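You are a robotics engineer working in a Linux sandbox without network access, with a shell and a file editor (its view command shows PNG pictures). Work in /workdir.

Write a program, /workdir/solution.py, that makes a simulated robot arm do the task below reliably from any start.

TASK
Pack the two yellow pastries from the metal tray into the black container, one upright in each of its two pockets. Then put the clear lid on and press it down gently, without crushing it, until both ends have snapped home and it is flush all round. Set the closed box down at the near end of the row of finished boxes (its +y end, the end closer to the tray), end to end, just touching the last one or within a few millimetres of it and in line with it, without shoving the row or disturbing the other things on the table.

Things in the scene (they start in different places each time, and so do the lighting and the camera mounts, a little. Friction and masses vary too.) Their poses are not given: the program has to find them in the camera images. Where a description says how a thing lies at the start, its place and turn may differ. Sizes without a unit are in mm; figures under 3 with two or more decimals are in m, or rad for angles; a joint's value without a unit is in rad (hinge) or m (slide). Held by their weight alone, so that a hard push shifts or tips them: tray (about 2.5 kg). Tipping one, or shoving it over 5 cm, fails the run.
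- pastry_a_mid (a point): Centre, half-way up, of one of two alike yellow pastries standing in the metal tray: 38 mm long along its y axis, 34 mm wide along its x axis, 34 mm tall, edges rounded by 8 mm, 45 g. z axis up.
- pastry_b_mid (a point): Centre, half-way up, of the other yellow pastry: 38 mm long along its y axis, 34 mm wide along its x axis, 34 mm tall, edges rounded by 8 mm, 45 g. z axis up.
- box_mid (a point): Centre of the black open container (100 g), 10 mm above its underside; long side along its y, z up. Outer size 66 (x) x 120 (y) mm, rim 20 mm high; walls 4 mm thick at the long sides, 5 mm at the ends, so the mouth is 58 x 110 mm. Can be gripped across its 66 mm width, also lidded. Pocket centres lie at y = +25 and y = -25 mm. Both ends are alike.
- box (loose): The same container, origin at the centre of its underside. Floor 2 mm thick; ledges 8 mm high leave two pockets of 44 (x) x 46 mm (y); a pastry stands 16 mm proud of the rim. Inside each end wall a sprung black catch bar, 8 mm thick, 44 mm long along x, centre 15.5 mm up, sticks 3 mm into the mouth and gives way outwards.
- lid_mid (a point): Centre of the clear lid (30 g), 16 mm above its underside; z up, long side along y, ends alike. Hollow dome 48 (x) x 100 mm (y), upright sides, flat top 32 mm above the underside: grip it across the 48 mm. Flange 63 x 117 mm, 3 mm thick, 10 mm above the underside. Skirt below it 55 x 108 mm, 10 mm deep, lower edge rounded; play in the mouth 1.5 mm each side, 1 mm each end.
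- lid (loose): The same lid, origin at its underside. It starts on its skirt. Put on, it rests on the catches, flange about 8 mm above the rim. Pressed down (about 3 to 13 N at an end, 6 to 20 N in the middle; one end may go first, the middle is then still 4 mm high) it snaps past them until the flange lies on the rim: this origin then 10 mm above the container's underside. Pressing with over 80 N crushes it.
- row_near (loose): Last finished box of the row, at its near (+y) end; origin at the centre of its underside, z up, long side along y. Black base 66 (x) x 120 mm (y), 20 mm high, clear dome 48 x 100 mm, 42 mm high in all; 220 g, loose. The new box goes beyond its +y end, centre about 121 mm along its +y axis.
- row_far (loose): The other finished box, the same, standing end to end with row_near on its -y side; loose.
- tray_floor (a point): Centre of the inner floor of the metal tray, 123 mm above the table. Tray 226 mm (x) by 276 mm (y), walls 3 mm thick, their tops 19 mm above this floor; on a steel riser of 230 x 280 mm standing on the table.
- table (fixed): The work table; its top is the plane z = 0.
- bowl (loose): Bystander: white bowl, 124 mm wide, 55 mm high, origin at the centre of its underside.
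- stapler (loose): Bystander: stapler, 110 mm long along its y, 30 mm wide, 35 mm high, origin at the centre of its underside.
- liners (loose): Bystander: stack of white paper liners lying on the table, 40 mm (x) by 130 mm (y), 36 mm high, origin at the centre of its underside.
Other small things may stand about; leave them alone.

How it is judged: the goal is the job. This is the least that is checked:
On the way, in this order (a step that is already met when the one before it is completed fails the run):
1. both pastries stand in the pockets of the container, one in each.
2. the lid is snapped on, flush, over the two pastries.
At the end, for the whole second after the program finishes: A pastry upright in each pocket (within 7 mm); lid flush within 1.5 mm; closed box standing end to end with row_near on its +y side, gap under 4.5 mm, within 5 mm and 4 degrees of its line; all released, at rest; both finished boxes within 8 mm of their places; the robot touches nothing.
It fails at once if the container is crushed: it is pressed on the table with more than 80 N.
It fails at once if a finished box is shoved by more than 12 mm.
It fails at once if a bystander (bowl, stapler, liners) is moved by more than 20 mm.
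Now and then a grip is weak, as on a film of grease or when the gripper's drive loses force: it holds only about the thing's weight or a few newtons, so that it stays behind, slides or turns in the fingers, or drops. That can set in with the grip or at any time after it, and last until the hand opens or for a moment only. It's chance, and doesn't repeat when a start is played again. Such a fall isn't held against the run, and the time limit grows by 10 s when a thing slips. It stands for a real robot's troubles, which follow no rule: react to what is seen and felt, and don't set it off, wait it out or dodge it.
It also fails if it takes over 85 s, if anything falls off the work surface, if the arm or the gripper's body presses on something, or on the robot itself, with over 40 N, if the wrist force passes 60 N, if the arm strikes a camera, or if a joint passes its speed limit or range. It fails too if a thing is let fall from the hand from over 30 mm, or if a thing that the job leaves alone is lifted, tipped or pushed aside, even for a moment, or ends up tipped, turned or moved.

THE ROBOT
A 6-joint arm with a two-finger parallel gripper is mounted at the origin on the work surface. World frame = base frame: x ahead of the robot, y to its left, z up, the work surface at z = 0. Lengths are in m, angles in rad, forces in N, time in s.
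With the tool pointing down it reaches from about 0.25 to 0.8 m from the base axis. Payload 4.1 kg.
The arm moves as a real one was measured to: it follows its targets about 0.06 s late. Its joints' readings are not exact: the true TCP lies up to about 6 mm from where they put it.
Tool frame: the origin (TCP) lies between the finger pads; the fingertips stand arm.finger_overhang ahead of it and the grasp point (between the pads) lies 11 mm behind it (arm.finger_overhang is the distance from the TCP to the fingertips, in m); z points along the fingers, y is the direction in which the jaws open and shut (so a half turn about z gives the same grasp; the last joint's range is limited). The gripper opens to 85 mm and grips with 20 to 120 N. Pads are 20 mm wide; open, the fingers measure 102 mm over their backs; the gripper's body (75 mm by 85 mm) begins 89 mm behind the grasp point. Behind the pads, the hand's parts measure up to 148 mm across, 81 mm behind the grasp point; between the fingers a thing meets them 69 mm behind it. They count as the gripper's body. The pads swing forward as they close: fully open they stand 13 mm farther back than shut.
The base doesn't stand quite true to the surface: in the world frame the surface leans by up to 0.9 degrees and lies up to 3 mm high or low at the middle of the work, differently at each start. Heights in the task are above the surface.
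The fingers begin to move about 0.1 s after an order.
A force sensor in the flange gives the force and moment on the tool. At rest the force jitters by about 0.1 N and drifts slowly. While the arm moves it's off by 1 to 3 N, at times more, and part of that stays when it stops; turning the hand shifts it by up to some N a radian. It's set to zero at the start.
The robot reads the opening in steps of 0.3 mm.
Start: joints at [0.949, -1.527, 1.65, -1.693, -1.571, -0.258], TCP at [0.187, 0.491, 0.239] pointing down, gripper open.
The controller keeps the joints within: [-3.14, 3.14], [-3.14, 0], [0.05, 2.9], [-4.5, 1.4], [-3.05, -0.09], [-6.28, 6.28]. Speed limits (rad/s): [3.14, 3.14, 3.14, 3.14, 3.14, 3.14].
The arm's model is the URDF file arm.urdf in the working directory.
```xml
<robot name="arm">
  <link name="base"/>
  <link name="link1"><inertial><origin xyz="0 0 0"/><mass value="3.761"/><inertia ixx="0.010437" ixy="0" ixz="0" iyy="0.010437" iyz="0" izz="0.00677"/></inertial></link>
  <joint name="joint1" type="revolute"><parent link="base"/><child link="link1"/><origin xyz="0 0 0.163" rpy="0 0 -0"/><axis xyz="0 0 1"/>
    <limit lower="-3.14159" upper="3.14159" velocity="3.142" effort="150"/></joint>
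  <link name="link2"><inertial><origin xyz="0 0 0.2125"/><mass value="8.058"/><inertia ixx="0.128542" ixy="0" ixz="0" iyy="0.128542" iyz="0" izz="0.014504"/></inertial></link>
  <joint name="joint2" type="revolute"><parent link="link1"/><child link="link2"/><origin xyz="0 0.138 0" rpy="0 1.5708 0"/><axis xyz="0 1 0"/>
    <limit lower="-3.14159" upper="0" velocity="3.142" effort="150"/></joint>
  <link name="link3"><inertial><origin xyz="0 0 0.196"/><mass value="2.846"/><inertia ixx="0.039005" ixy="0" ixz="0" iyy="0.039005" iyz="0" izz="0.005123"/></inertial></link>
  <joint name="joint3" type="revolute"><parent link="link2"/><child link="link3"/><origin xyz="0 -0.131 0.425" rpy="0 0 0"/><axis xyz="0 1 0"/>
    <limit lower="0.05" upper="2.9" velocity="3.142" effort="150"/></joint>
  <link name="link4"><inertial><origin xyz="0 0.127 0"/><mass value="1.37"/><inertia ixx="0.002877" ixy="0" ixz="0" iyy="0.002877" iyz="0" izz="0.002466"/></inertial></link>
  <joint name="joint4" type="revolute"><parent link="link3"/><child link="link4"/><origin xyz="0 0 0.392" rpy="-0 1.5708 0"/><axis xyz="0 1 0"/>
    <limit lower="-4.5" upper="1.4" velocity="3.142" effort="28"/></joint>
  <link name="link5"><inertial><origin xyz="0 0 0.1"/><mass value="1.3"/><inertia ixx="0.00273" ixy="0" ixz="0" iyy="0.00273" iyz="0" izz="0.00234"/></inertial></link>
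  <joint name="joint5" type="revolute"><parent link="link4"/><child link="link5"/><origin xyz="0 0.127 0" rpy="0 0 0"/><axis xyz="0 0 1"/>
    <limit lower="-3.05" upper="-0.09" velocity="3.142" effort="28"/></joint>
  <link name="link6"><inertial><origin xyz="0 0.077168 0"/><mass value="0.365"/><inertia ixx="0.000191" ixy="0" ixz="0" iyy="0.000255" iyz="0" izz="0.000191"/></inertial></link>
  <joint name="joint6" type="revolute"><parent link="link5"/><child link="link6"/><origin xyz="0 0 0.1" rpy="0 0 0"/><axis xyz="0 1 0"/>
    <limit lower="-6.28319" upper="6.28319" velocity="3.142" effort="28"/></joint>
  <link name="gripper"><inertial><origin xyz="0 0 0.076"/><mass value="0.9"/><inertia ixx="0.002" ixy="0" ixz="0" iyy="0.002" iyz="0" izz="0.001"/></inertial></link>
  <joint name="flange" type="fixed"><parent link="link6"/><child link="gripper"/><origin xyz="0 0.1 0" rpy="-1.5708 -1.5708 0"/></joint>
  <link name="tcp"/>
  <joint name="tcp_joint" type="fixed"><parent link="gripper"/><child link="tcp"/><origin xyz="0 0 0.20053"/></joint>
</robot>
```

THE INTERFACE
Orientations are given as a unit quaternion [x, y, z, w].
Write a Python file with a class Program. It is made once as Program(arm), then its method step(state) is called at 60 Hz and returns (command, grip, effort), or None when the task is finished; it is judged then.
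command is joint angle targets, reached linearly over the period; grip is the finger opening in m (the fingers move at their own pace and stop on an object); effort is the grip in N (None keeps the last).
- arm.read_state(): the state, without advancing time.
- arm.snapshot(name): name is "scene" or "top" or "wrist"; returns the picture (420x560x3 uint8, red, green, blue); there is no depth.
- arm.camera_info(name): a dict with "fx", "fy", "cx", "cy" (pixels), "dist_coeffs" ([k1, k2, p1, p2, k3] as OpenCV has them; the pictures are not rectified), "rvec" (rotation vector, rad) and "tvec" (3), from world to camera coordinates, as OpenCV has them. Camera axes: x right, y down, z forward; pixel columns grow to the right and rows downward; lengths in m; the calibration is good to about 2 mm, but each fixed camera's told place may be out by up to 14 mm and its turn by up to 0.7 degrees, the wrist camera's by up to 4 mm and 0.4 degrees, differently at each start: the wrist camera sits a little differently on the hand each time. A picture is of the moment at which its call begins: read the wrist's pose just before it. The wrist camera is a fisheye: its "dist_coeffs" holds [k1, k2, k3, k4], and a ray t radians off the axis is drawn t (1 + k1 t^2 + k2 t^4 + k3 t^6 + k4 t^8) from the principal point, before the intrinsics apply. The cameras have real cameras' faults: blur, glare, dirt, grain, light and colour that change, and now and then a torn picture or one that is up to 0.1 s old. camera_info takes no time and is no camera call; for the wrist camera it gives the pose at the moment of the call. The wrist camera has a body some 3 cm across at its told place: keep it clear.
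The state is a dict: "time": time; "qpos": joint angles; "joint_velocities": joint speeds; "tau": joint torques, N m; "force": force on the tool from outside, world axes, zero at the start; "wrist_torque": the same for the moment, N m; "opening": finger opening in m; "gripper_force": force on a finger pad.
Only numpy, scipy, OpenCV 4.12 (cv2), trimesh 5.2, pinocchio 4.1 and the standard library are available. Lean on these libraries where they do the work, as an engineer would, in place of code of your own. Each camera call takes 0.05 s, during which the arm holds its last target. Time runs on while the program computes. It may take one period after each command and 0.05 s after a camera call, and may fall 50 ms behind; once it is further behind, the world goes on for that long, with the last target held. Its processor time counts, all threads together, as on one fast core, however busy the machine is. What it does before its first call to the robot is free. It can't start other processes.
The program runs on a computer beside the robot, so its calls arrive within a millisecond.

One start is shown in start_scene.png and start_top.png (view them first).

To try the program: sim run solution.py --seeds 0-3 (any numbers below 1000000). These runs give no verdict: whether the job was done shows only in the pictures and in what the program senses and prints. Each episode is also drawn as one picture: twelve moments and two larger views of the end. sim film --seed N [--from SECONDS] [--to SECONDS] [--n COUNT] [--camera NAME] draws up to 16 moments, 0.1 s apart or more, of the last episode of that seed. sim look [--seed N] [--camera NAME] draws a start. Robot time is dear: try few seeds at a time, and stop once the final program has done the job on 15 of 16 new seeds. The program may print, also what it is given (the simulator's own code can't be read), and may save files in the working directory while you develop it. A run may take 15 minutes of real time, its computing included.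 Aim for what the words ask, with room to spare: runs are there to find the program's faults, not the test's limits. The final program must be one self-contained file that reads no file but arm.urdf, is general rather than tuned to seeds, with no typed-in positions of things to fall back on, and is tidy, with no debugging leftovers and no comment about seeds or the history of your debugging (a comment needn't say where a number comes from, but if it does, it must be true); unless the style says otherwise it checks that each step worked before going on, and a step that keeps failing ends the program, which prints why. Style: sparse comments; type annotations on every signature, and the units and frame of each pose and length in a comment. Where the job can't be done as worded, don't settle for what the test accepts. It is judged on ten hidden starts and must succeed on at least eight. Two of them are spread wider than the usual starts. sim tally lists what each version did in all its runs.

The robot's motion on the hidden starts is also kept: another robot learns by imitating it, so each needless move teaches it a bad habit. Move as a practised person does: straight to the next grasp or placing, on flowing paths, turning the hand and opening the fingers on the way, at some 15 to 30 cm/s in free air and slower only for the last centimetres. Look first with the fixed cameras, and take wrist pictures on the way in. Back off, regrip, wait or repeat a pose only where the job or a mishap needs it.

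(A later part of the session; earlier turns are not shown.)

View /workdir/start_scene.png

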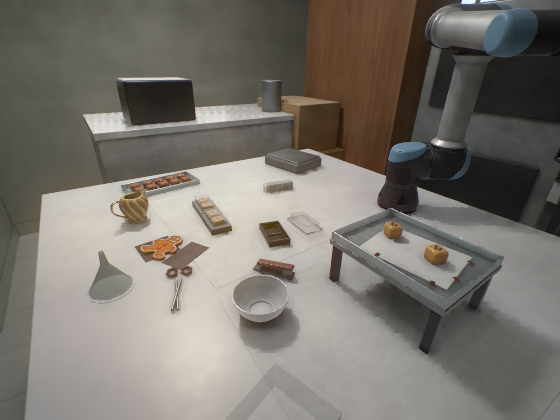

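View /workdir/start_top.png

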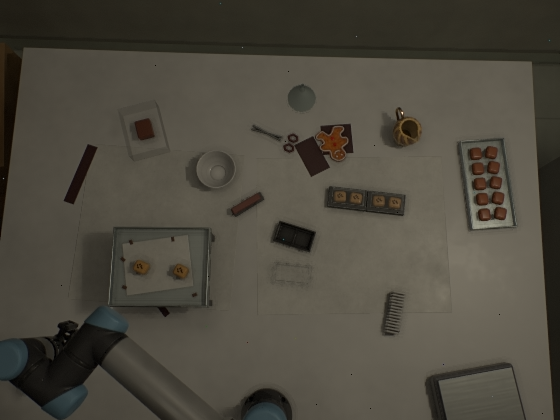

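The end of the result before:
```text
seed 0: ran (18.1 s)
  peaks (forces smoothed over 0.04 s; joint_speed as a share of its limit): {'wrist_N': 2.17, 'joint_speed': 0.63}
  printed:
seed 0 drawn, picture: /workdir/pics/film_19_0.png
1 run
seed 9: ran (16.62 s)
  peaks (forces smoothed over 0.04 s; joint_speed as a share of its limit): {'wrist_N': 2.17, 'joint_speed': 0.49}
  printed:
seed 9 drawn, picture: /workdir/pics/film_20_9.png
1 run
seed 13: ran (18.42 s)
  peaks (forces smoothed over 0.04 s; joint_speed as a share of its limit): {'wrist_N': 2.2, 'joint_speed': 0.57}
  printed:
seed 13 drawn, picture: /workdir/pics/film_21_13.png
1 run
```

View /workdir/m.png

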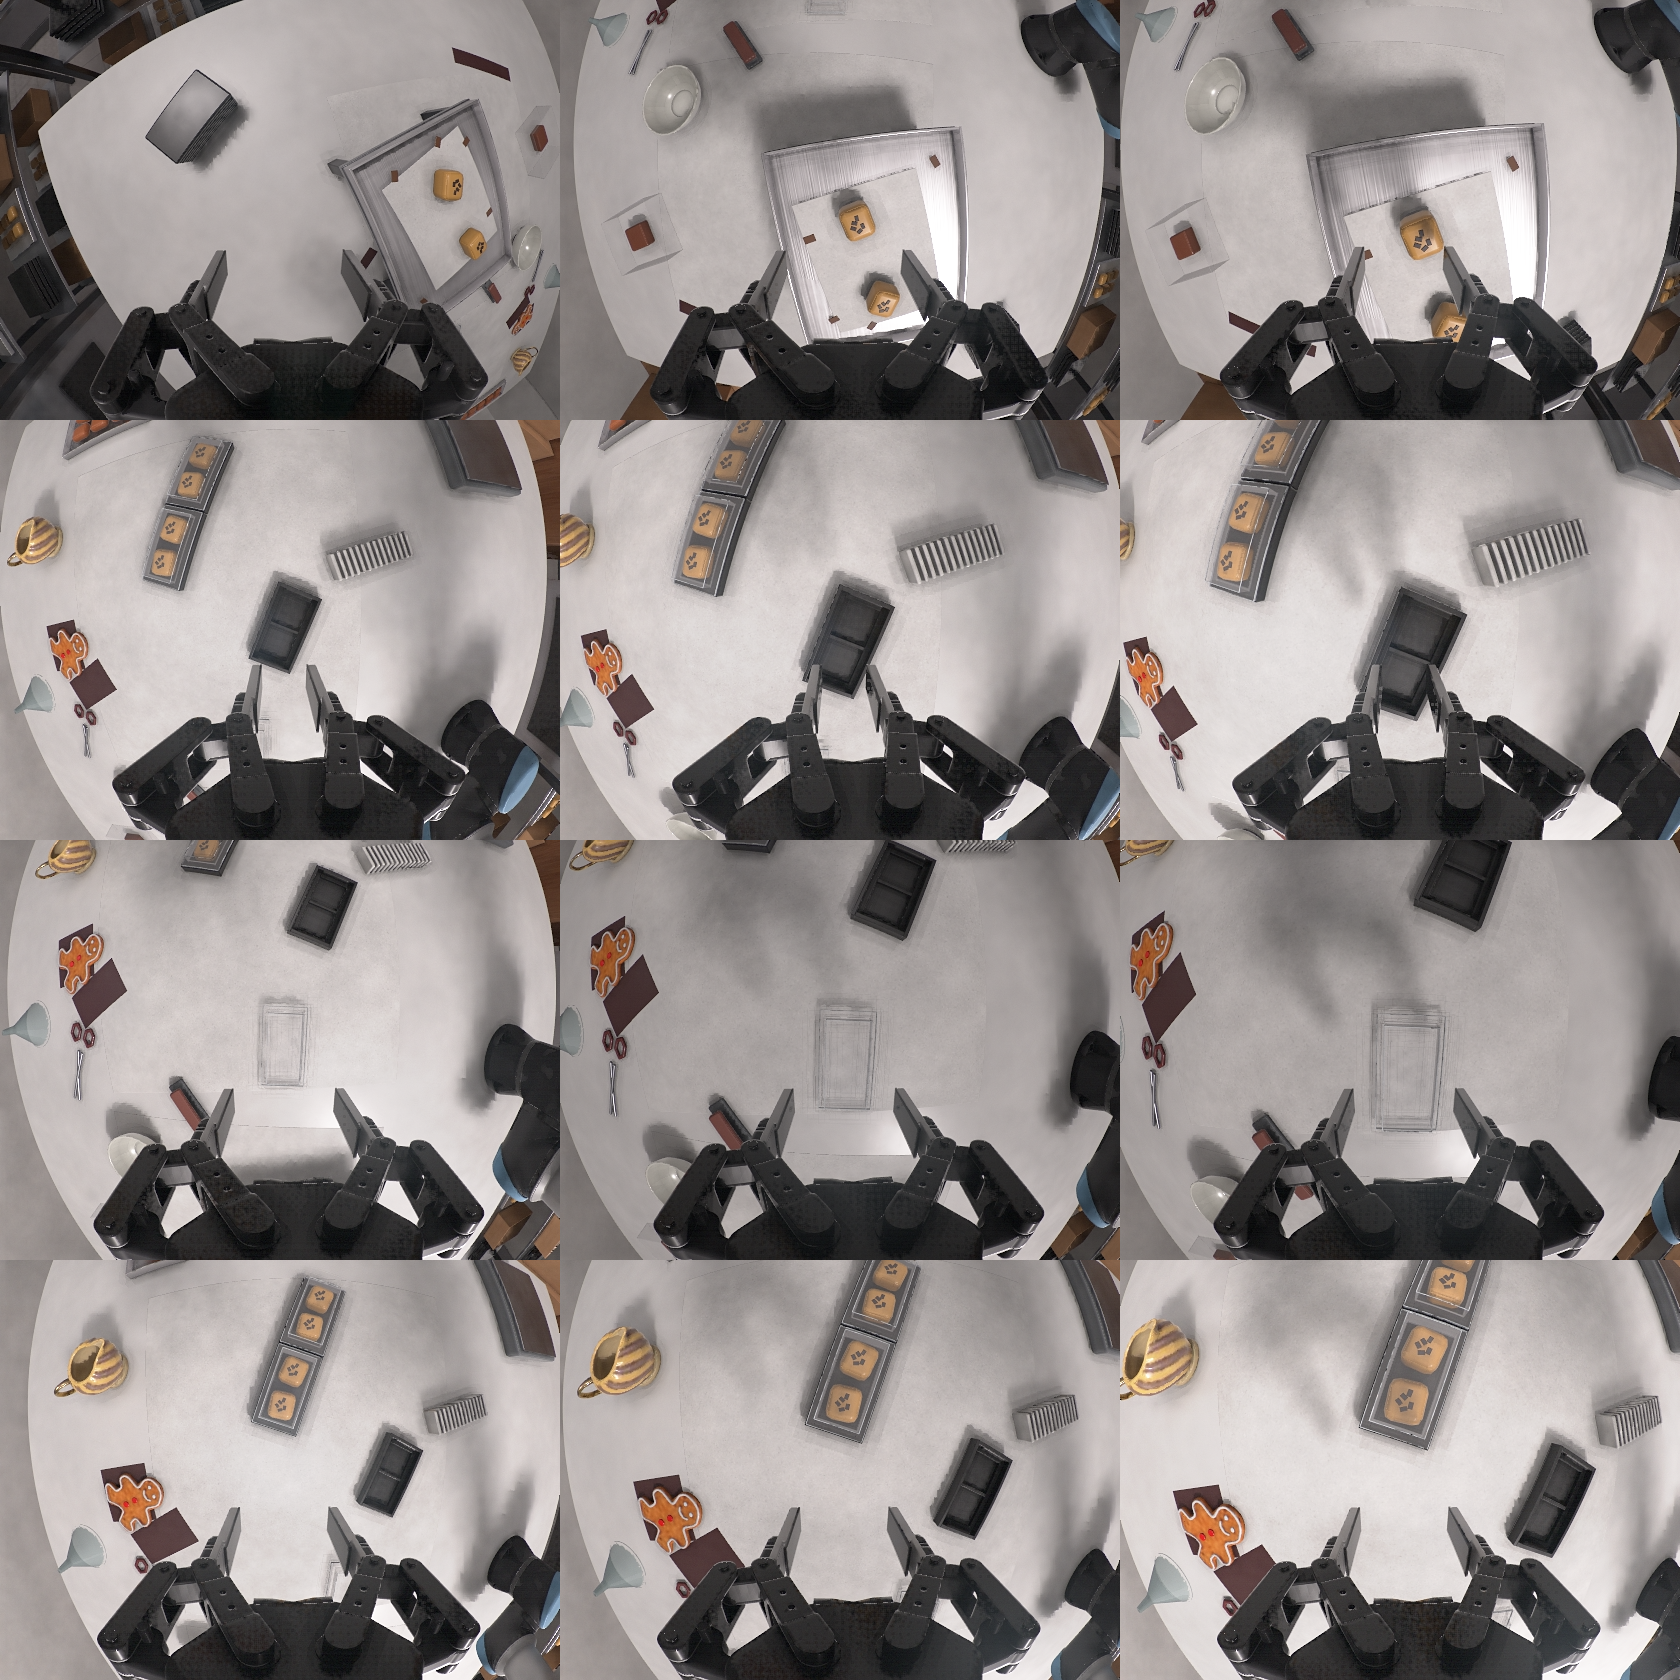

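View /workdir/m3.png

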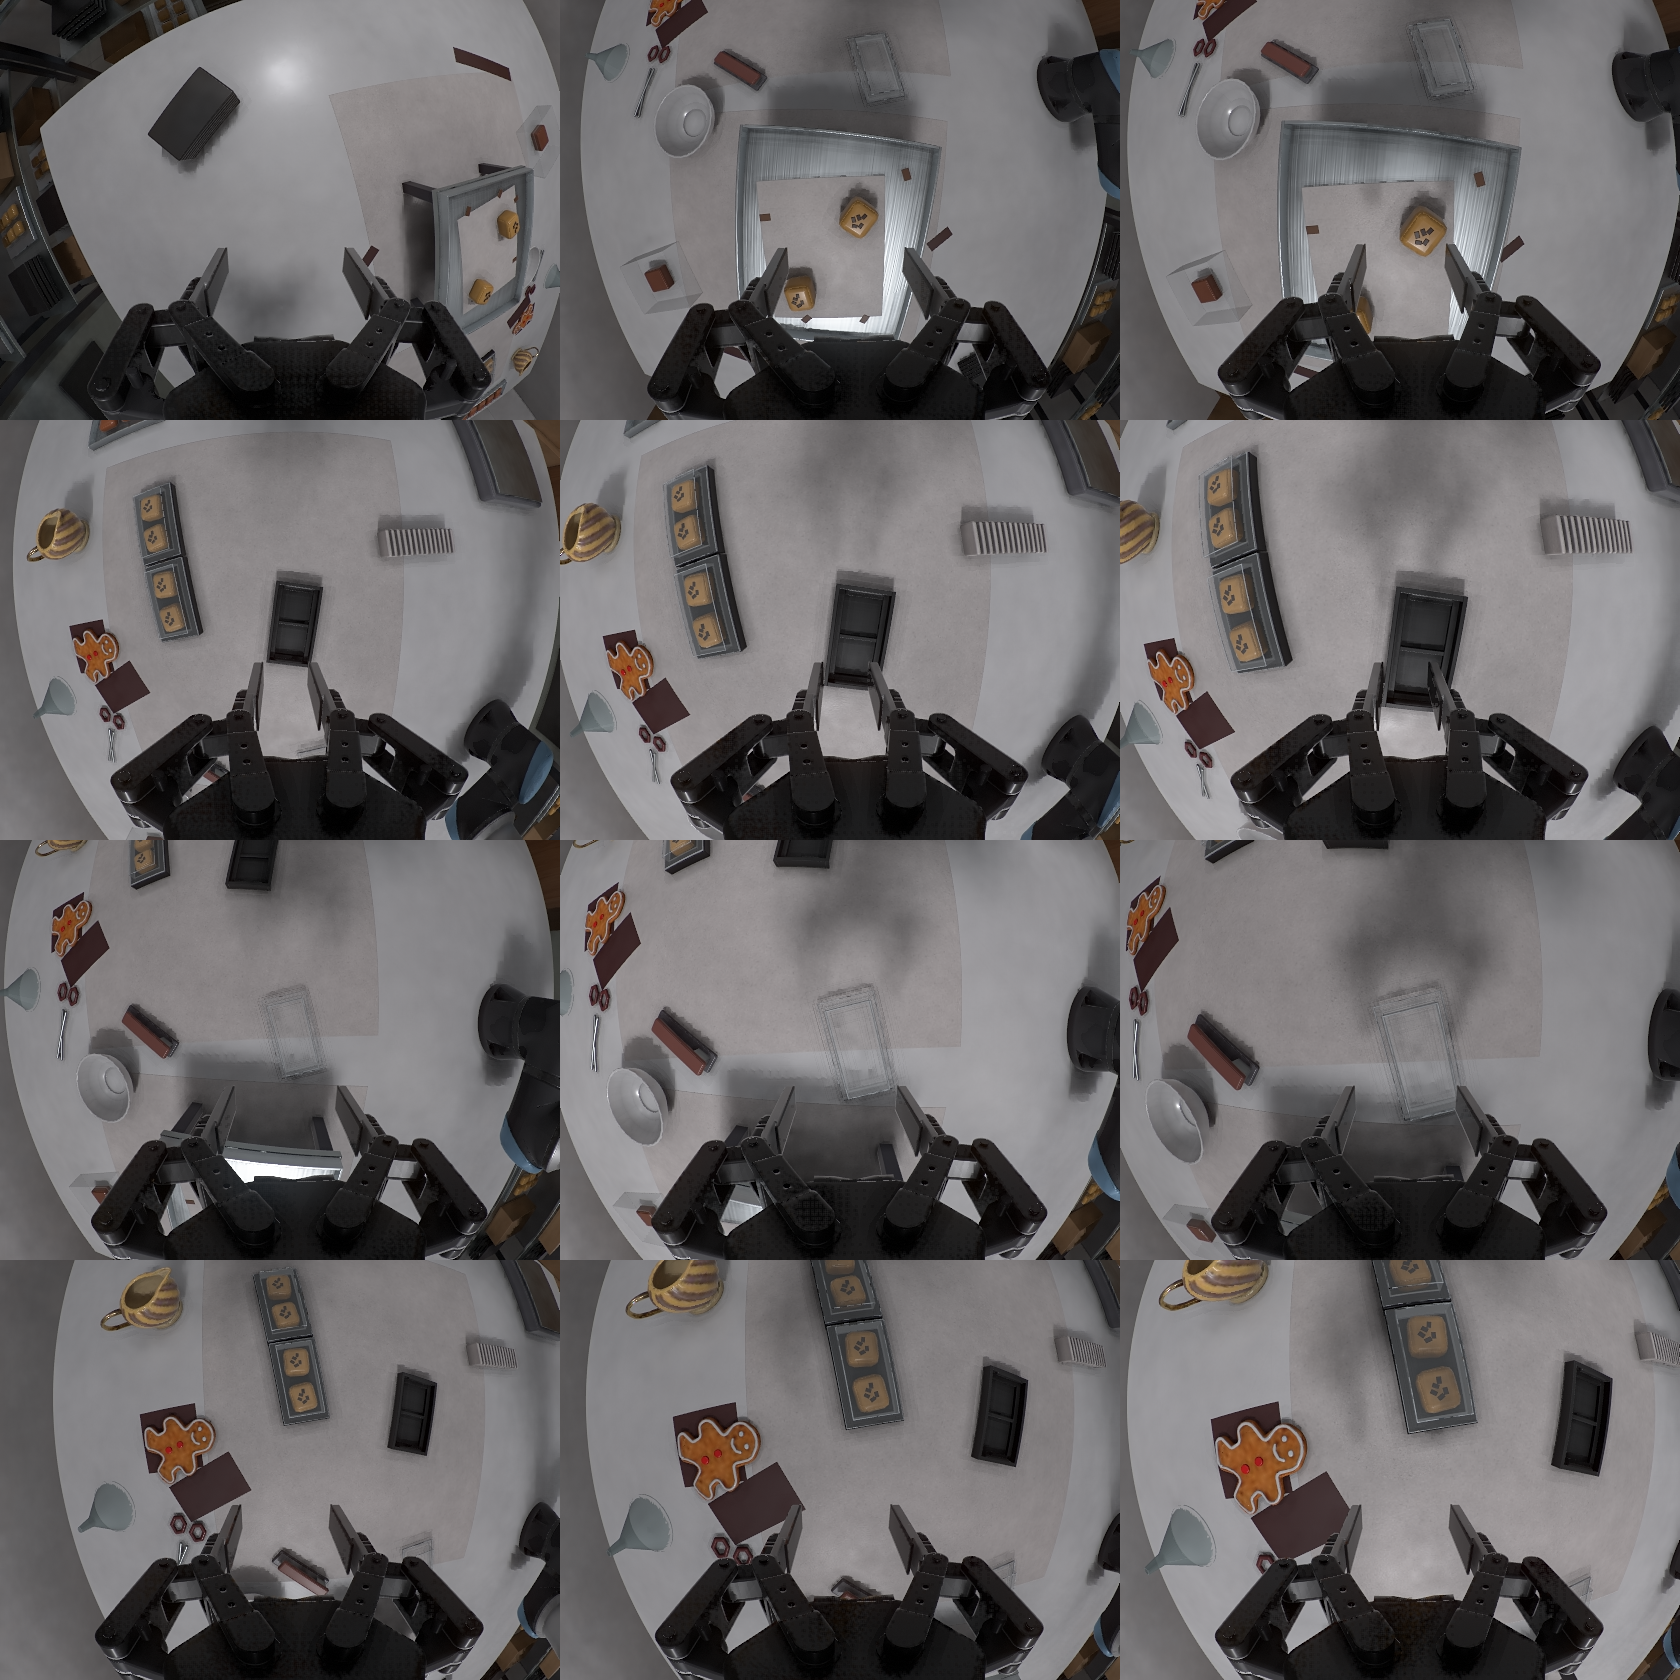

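```bash
cd /workdir; cat > z.py <<'E'
import pickle,numpy as np,cv2
rows=[]
for s in [0,9,13]:
    sh=pickle.load(open(f'data/p1_{s}.pkl','rb'))[0];r=[]
    for k,y in [(8,140),(5,145),(11,30)]:
        im=sh[k][3][y:y+160,215:365,::-1].astype(np.float32)
        lo,hi=np.percentile(im,[12 if k==8 else 0,99.8]);im=np.clip((im-lo)/(hi-lo)*255,0,255).astype(np.uint8)
        r.append(cv2.resize(im,None,fx=4,fy=4,interpolation=cv2.INTER_CUBIC))
    rows.append(np.hstack(r))
cv2.imwrite('m.png',np.vstack(rows))
rows=[]
for s in [0,9,13]:
    sh=pickle.load(open(f'data/p1_{s}.pkl','rb'))[0]
    rows.append(np.hstack([cv2.resize((255*(sh[k][3][190:350,170:400,::-1]/255)**.7).astype(np.uint8),None,fx=4,fy=4,interpolation=cv2.INTER_CUBIC) for k in (0,2)]))
cv2.imwrite('m2.png',np.vstack(rows))
sh,log=pickle.load(open('data/p1_0.pkl','rb'))
np.set_printoptions(precision=4,suppress=True,linewidth=200)
for st,q,g in log[::25]: print(round(st['time'],2),st['qpos']-q,st['force'],g,round(st['opening'],4),st['gripper_force'])
E
python3 z.py
```

View /workdir/m.png

View /workdir/m2.png

```text
0.0 [0. 0. 0. 0. 0. 0.] [0. 0. 0.] 0.085 0.0853 0.0
0.42 [ 0.  0. -0. -0.  0.  0.] [-0.211  -0.085  -0.0273] 0.085 0.085 0.0
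0.88 [ 0.0004  0.     -0.     -0.      0.     -0.0017] [-0.2284 -0.1051  0.1016] 0.085 0.085 0.0
1.3 [ 0.0134  0.0005 -0.0005 -0.      0.0001 -0.0506] [-0.3785 -0.0619 -0.2712] 0.085 0.085 0.0
1.72 [ 0.0243 -0.0041  0.0044 -0.0003  0.     -0.0998] [ 5.952  -2.6096 -0.538 ] 0.085 0.085 0.0
2.13 [ 0.0197 -0.0094  0.0105 -0.0012 -0.     -0.097 ] [  4.9479 -11.7176   0.3434] 0.085 0.085 0.0
2.55 [ 0.007  -0.0051  0.0062 -0.001  -0.     -0.0417] [  1.2009 -15.8249  -0.3992] 0.085 0.085 0.0
2.97 [-0.0001  0.0001 -0.     -0.     -0.     -0.0002] [ -0.3781 -15.6769   0.147 ] 0.085 0.085 0.0
3.43 [ 0.     -0.0035 -0.0201  0.0222 -0.      0.    ] [ -0.5799 -15.8844   1.3075] 0.06 0.0667 0.0
3.85 [ 0.      0.0001  0.0001  0.     -0.      0.    ] [ -0.4018 -16.0821   0.0322] 0.06 0.06 0.0
4.32 [ 0.0042  0.0042 -0.0048  0.0007  0.      0.0041] [ -0.3322 -15.0523  -0.755 ] 0.034 0.0339 0.0
4.73 [ 0.0187  0.0155 -0.017   0.0016  0.      0.0184] [  0.258  -15.6518   0.1041] 0.034 0.0339 0.0
5.15 [ 0.0375  0.0197 -0.0184 -0.0013  0.      0.0372] [ -2.4043 -15.8204  -0.9942] 0.034 0.0339 0.0
5.57 [ 0.047   0.0077 -0.0058 -0.0021 -0.      0.0469] [ -0.772  -16.6181   0.5017] 0.034 0.0339 0.0
5.98 [ 0.0338 -0.0073  0.0068  0.0004 -0.      0.034 ] [  0.1786 -15.1178   0.4834] 0.034 0.0339 0.0
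6.4 [ 0.0142 -0.0075  0.0074  0.0002 -0.      0.0145] [ -0.62   -16.1999  -0.5849] 0.034 0.0339 0.0
6.82 [ 0.0016 -0.001   0.0011 -0.     -0.      0.0018] [ -0.5197 -15.8422  -0.5982] 0.034 0.0339 0.0
7.28 [ 0.     -0.0001 -0.0004  0.0005  0.      0.    ] [ -0.3967 -15.1221   0.0208] 0.034 0.0339 0.0
7.7 [-0.     -0.0049 -0.0081  0.0149  0.      0.    ] [ -0.3088 -15.6043  -2.7277] 0.034 0.0339 0.0
8.17 [ 0.     -0.0049 -0.007   0.0112  0.      0.    ] [ -0.7675 -15.9209   1.4607] 0.034 0.0339 0.0
8.58 [-0.      0.0003  0.0001  0.0006 -0.      0.    ] [ -0.3446 -15.4944  -0.3848] 0.034 0.0339 0.0
9.05 [-0.0001  0.0194  0.0229 -0.04    0.      0.    ] [ -1.3263 -16.6765  -2.6071] 0.075 0.0525 0.0
9.47 [ 0.     -0.0002  0.0016 -0.0037  0.      0.    ] [  0.1415 -16.571    0.9379] 0.075 0.0751 0.0
9.88 [-0.0345  0.0057 -0.0052 -0.0004 -0.0001 -0.0336] [ -1.2857 -17.9659  -0.3885] 0.075 0.0751 0.0
10.3 [-0.0259 -0.005   0.0046  0.0003  0.0001 -0.0264] [  0.2366 -15.6452   0.5366] 0.075 0.0751 0.0
10.72 [ 0.0001  0.     -0.     -0.     -0.     -0.    ] [ -0.3566 -16.4348   0.2619] 0.075 0.0751 0.0
11.18 [ 0.     -0.0131 -0.0247  0.0374  0.     -0.    ] [ -0.7769 -15.4872  -1.9595] 0.075 0.0751 0.0
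11.65 [-0.     -0.0001 -0.0002  0.0004  0.     -0.    ] [ -0.4767 -15.516    0.1108] 0.075 0.0751 0.0
12.07 [-0.     -0.0043 -0.0042  0.0097 -0.     -0.    ] [  0.3339 -16.2752  -1.4465] 0.075 0.0751 0.0
12.53 [-0.      0.0083  0.0083 -0.0155  0.     -0.    ] [ -0.2258 -14.83    -1.9863] 0.066 0.0716 0.0
12.95 [ 0.0001  0.0045  0.017  -0.0236 -0.     -0.    ] [ -0.3122 -16.7913   2.1038] 0.066 0.0659 0.0
13.37 [ 0.0146 -0.0129  0.0124  0.0003  0.0001  0.0141] [ -0.8267 -14.2948  -0.5074] 0.066 0.0659 0.0
13.78 [ 0.0196 -0.0313  0.0371 -0.0059 -0.      0.0196] [ -0.4691 -16.006    0.6048] 0.066 0.0659 0.0
14.2 [ 0.0019 -0.0048  0.0072 -0.0021 -0.0001  0.0024] [ -0.1915 -16.3671  -0.3841] 0.066 0.0659 0.0
14.67 [-0.     -0.001  -0.005   0.0057 -0.     -0.    ] [ -0.4785 -15.784    0.9048] 0.066 0.0659 0.0
15.08 [-0.     -0.0003 -0.0014  0.0041  0.     -0.    ] [ -0.7931 -15.3928  -1.5371] 0.066 0.0659 0.0
15.55 [ 0.     -0.0065 -0.0107  0.0159 -0.     -0.    ] [ -0.4601 -16.8497   1.0613] 0.066 0.0659 0.0
15.97 [-0.      0.0003  0.0001  0.0001 -0.     -0.    ] [ -0.2863 -15.3146   0.1012] 0.066 0.0659 0.0
16.43 [-0.      0.0166  0.0269 -0.0411 -0.     -0.    ] [ -1.0772 -17.5703  -1.7739] 0.085 0.085 0.0
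```

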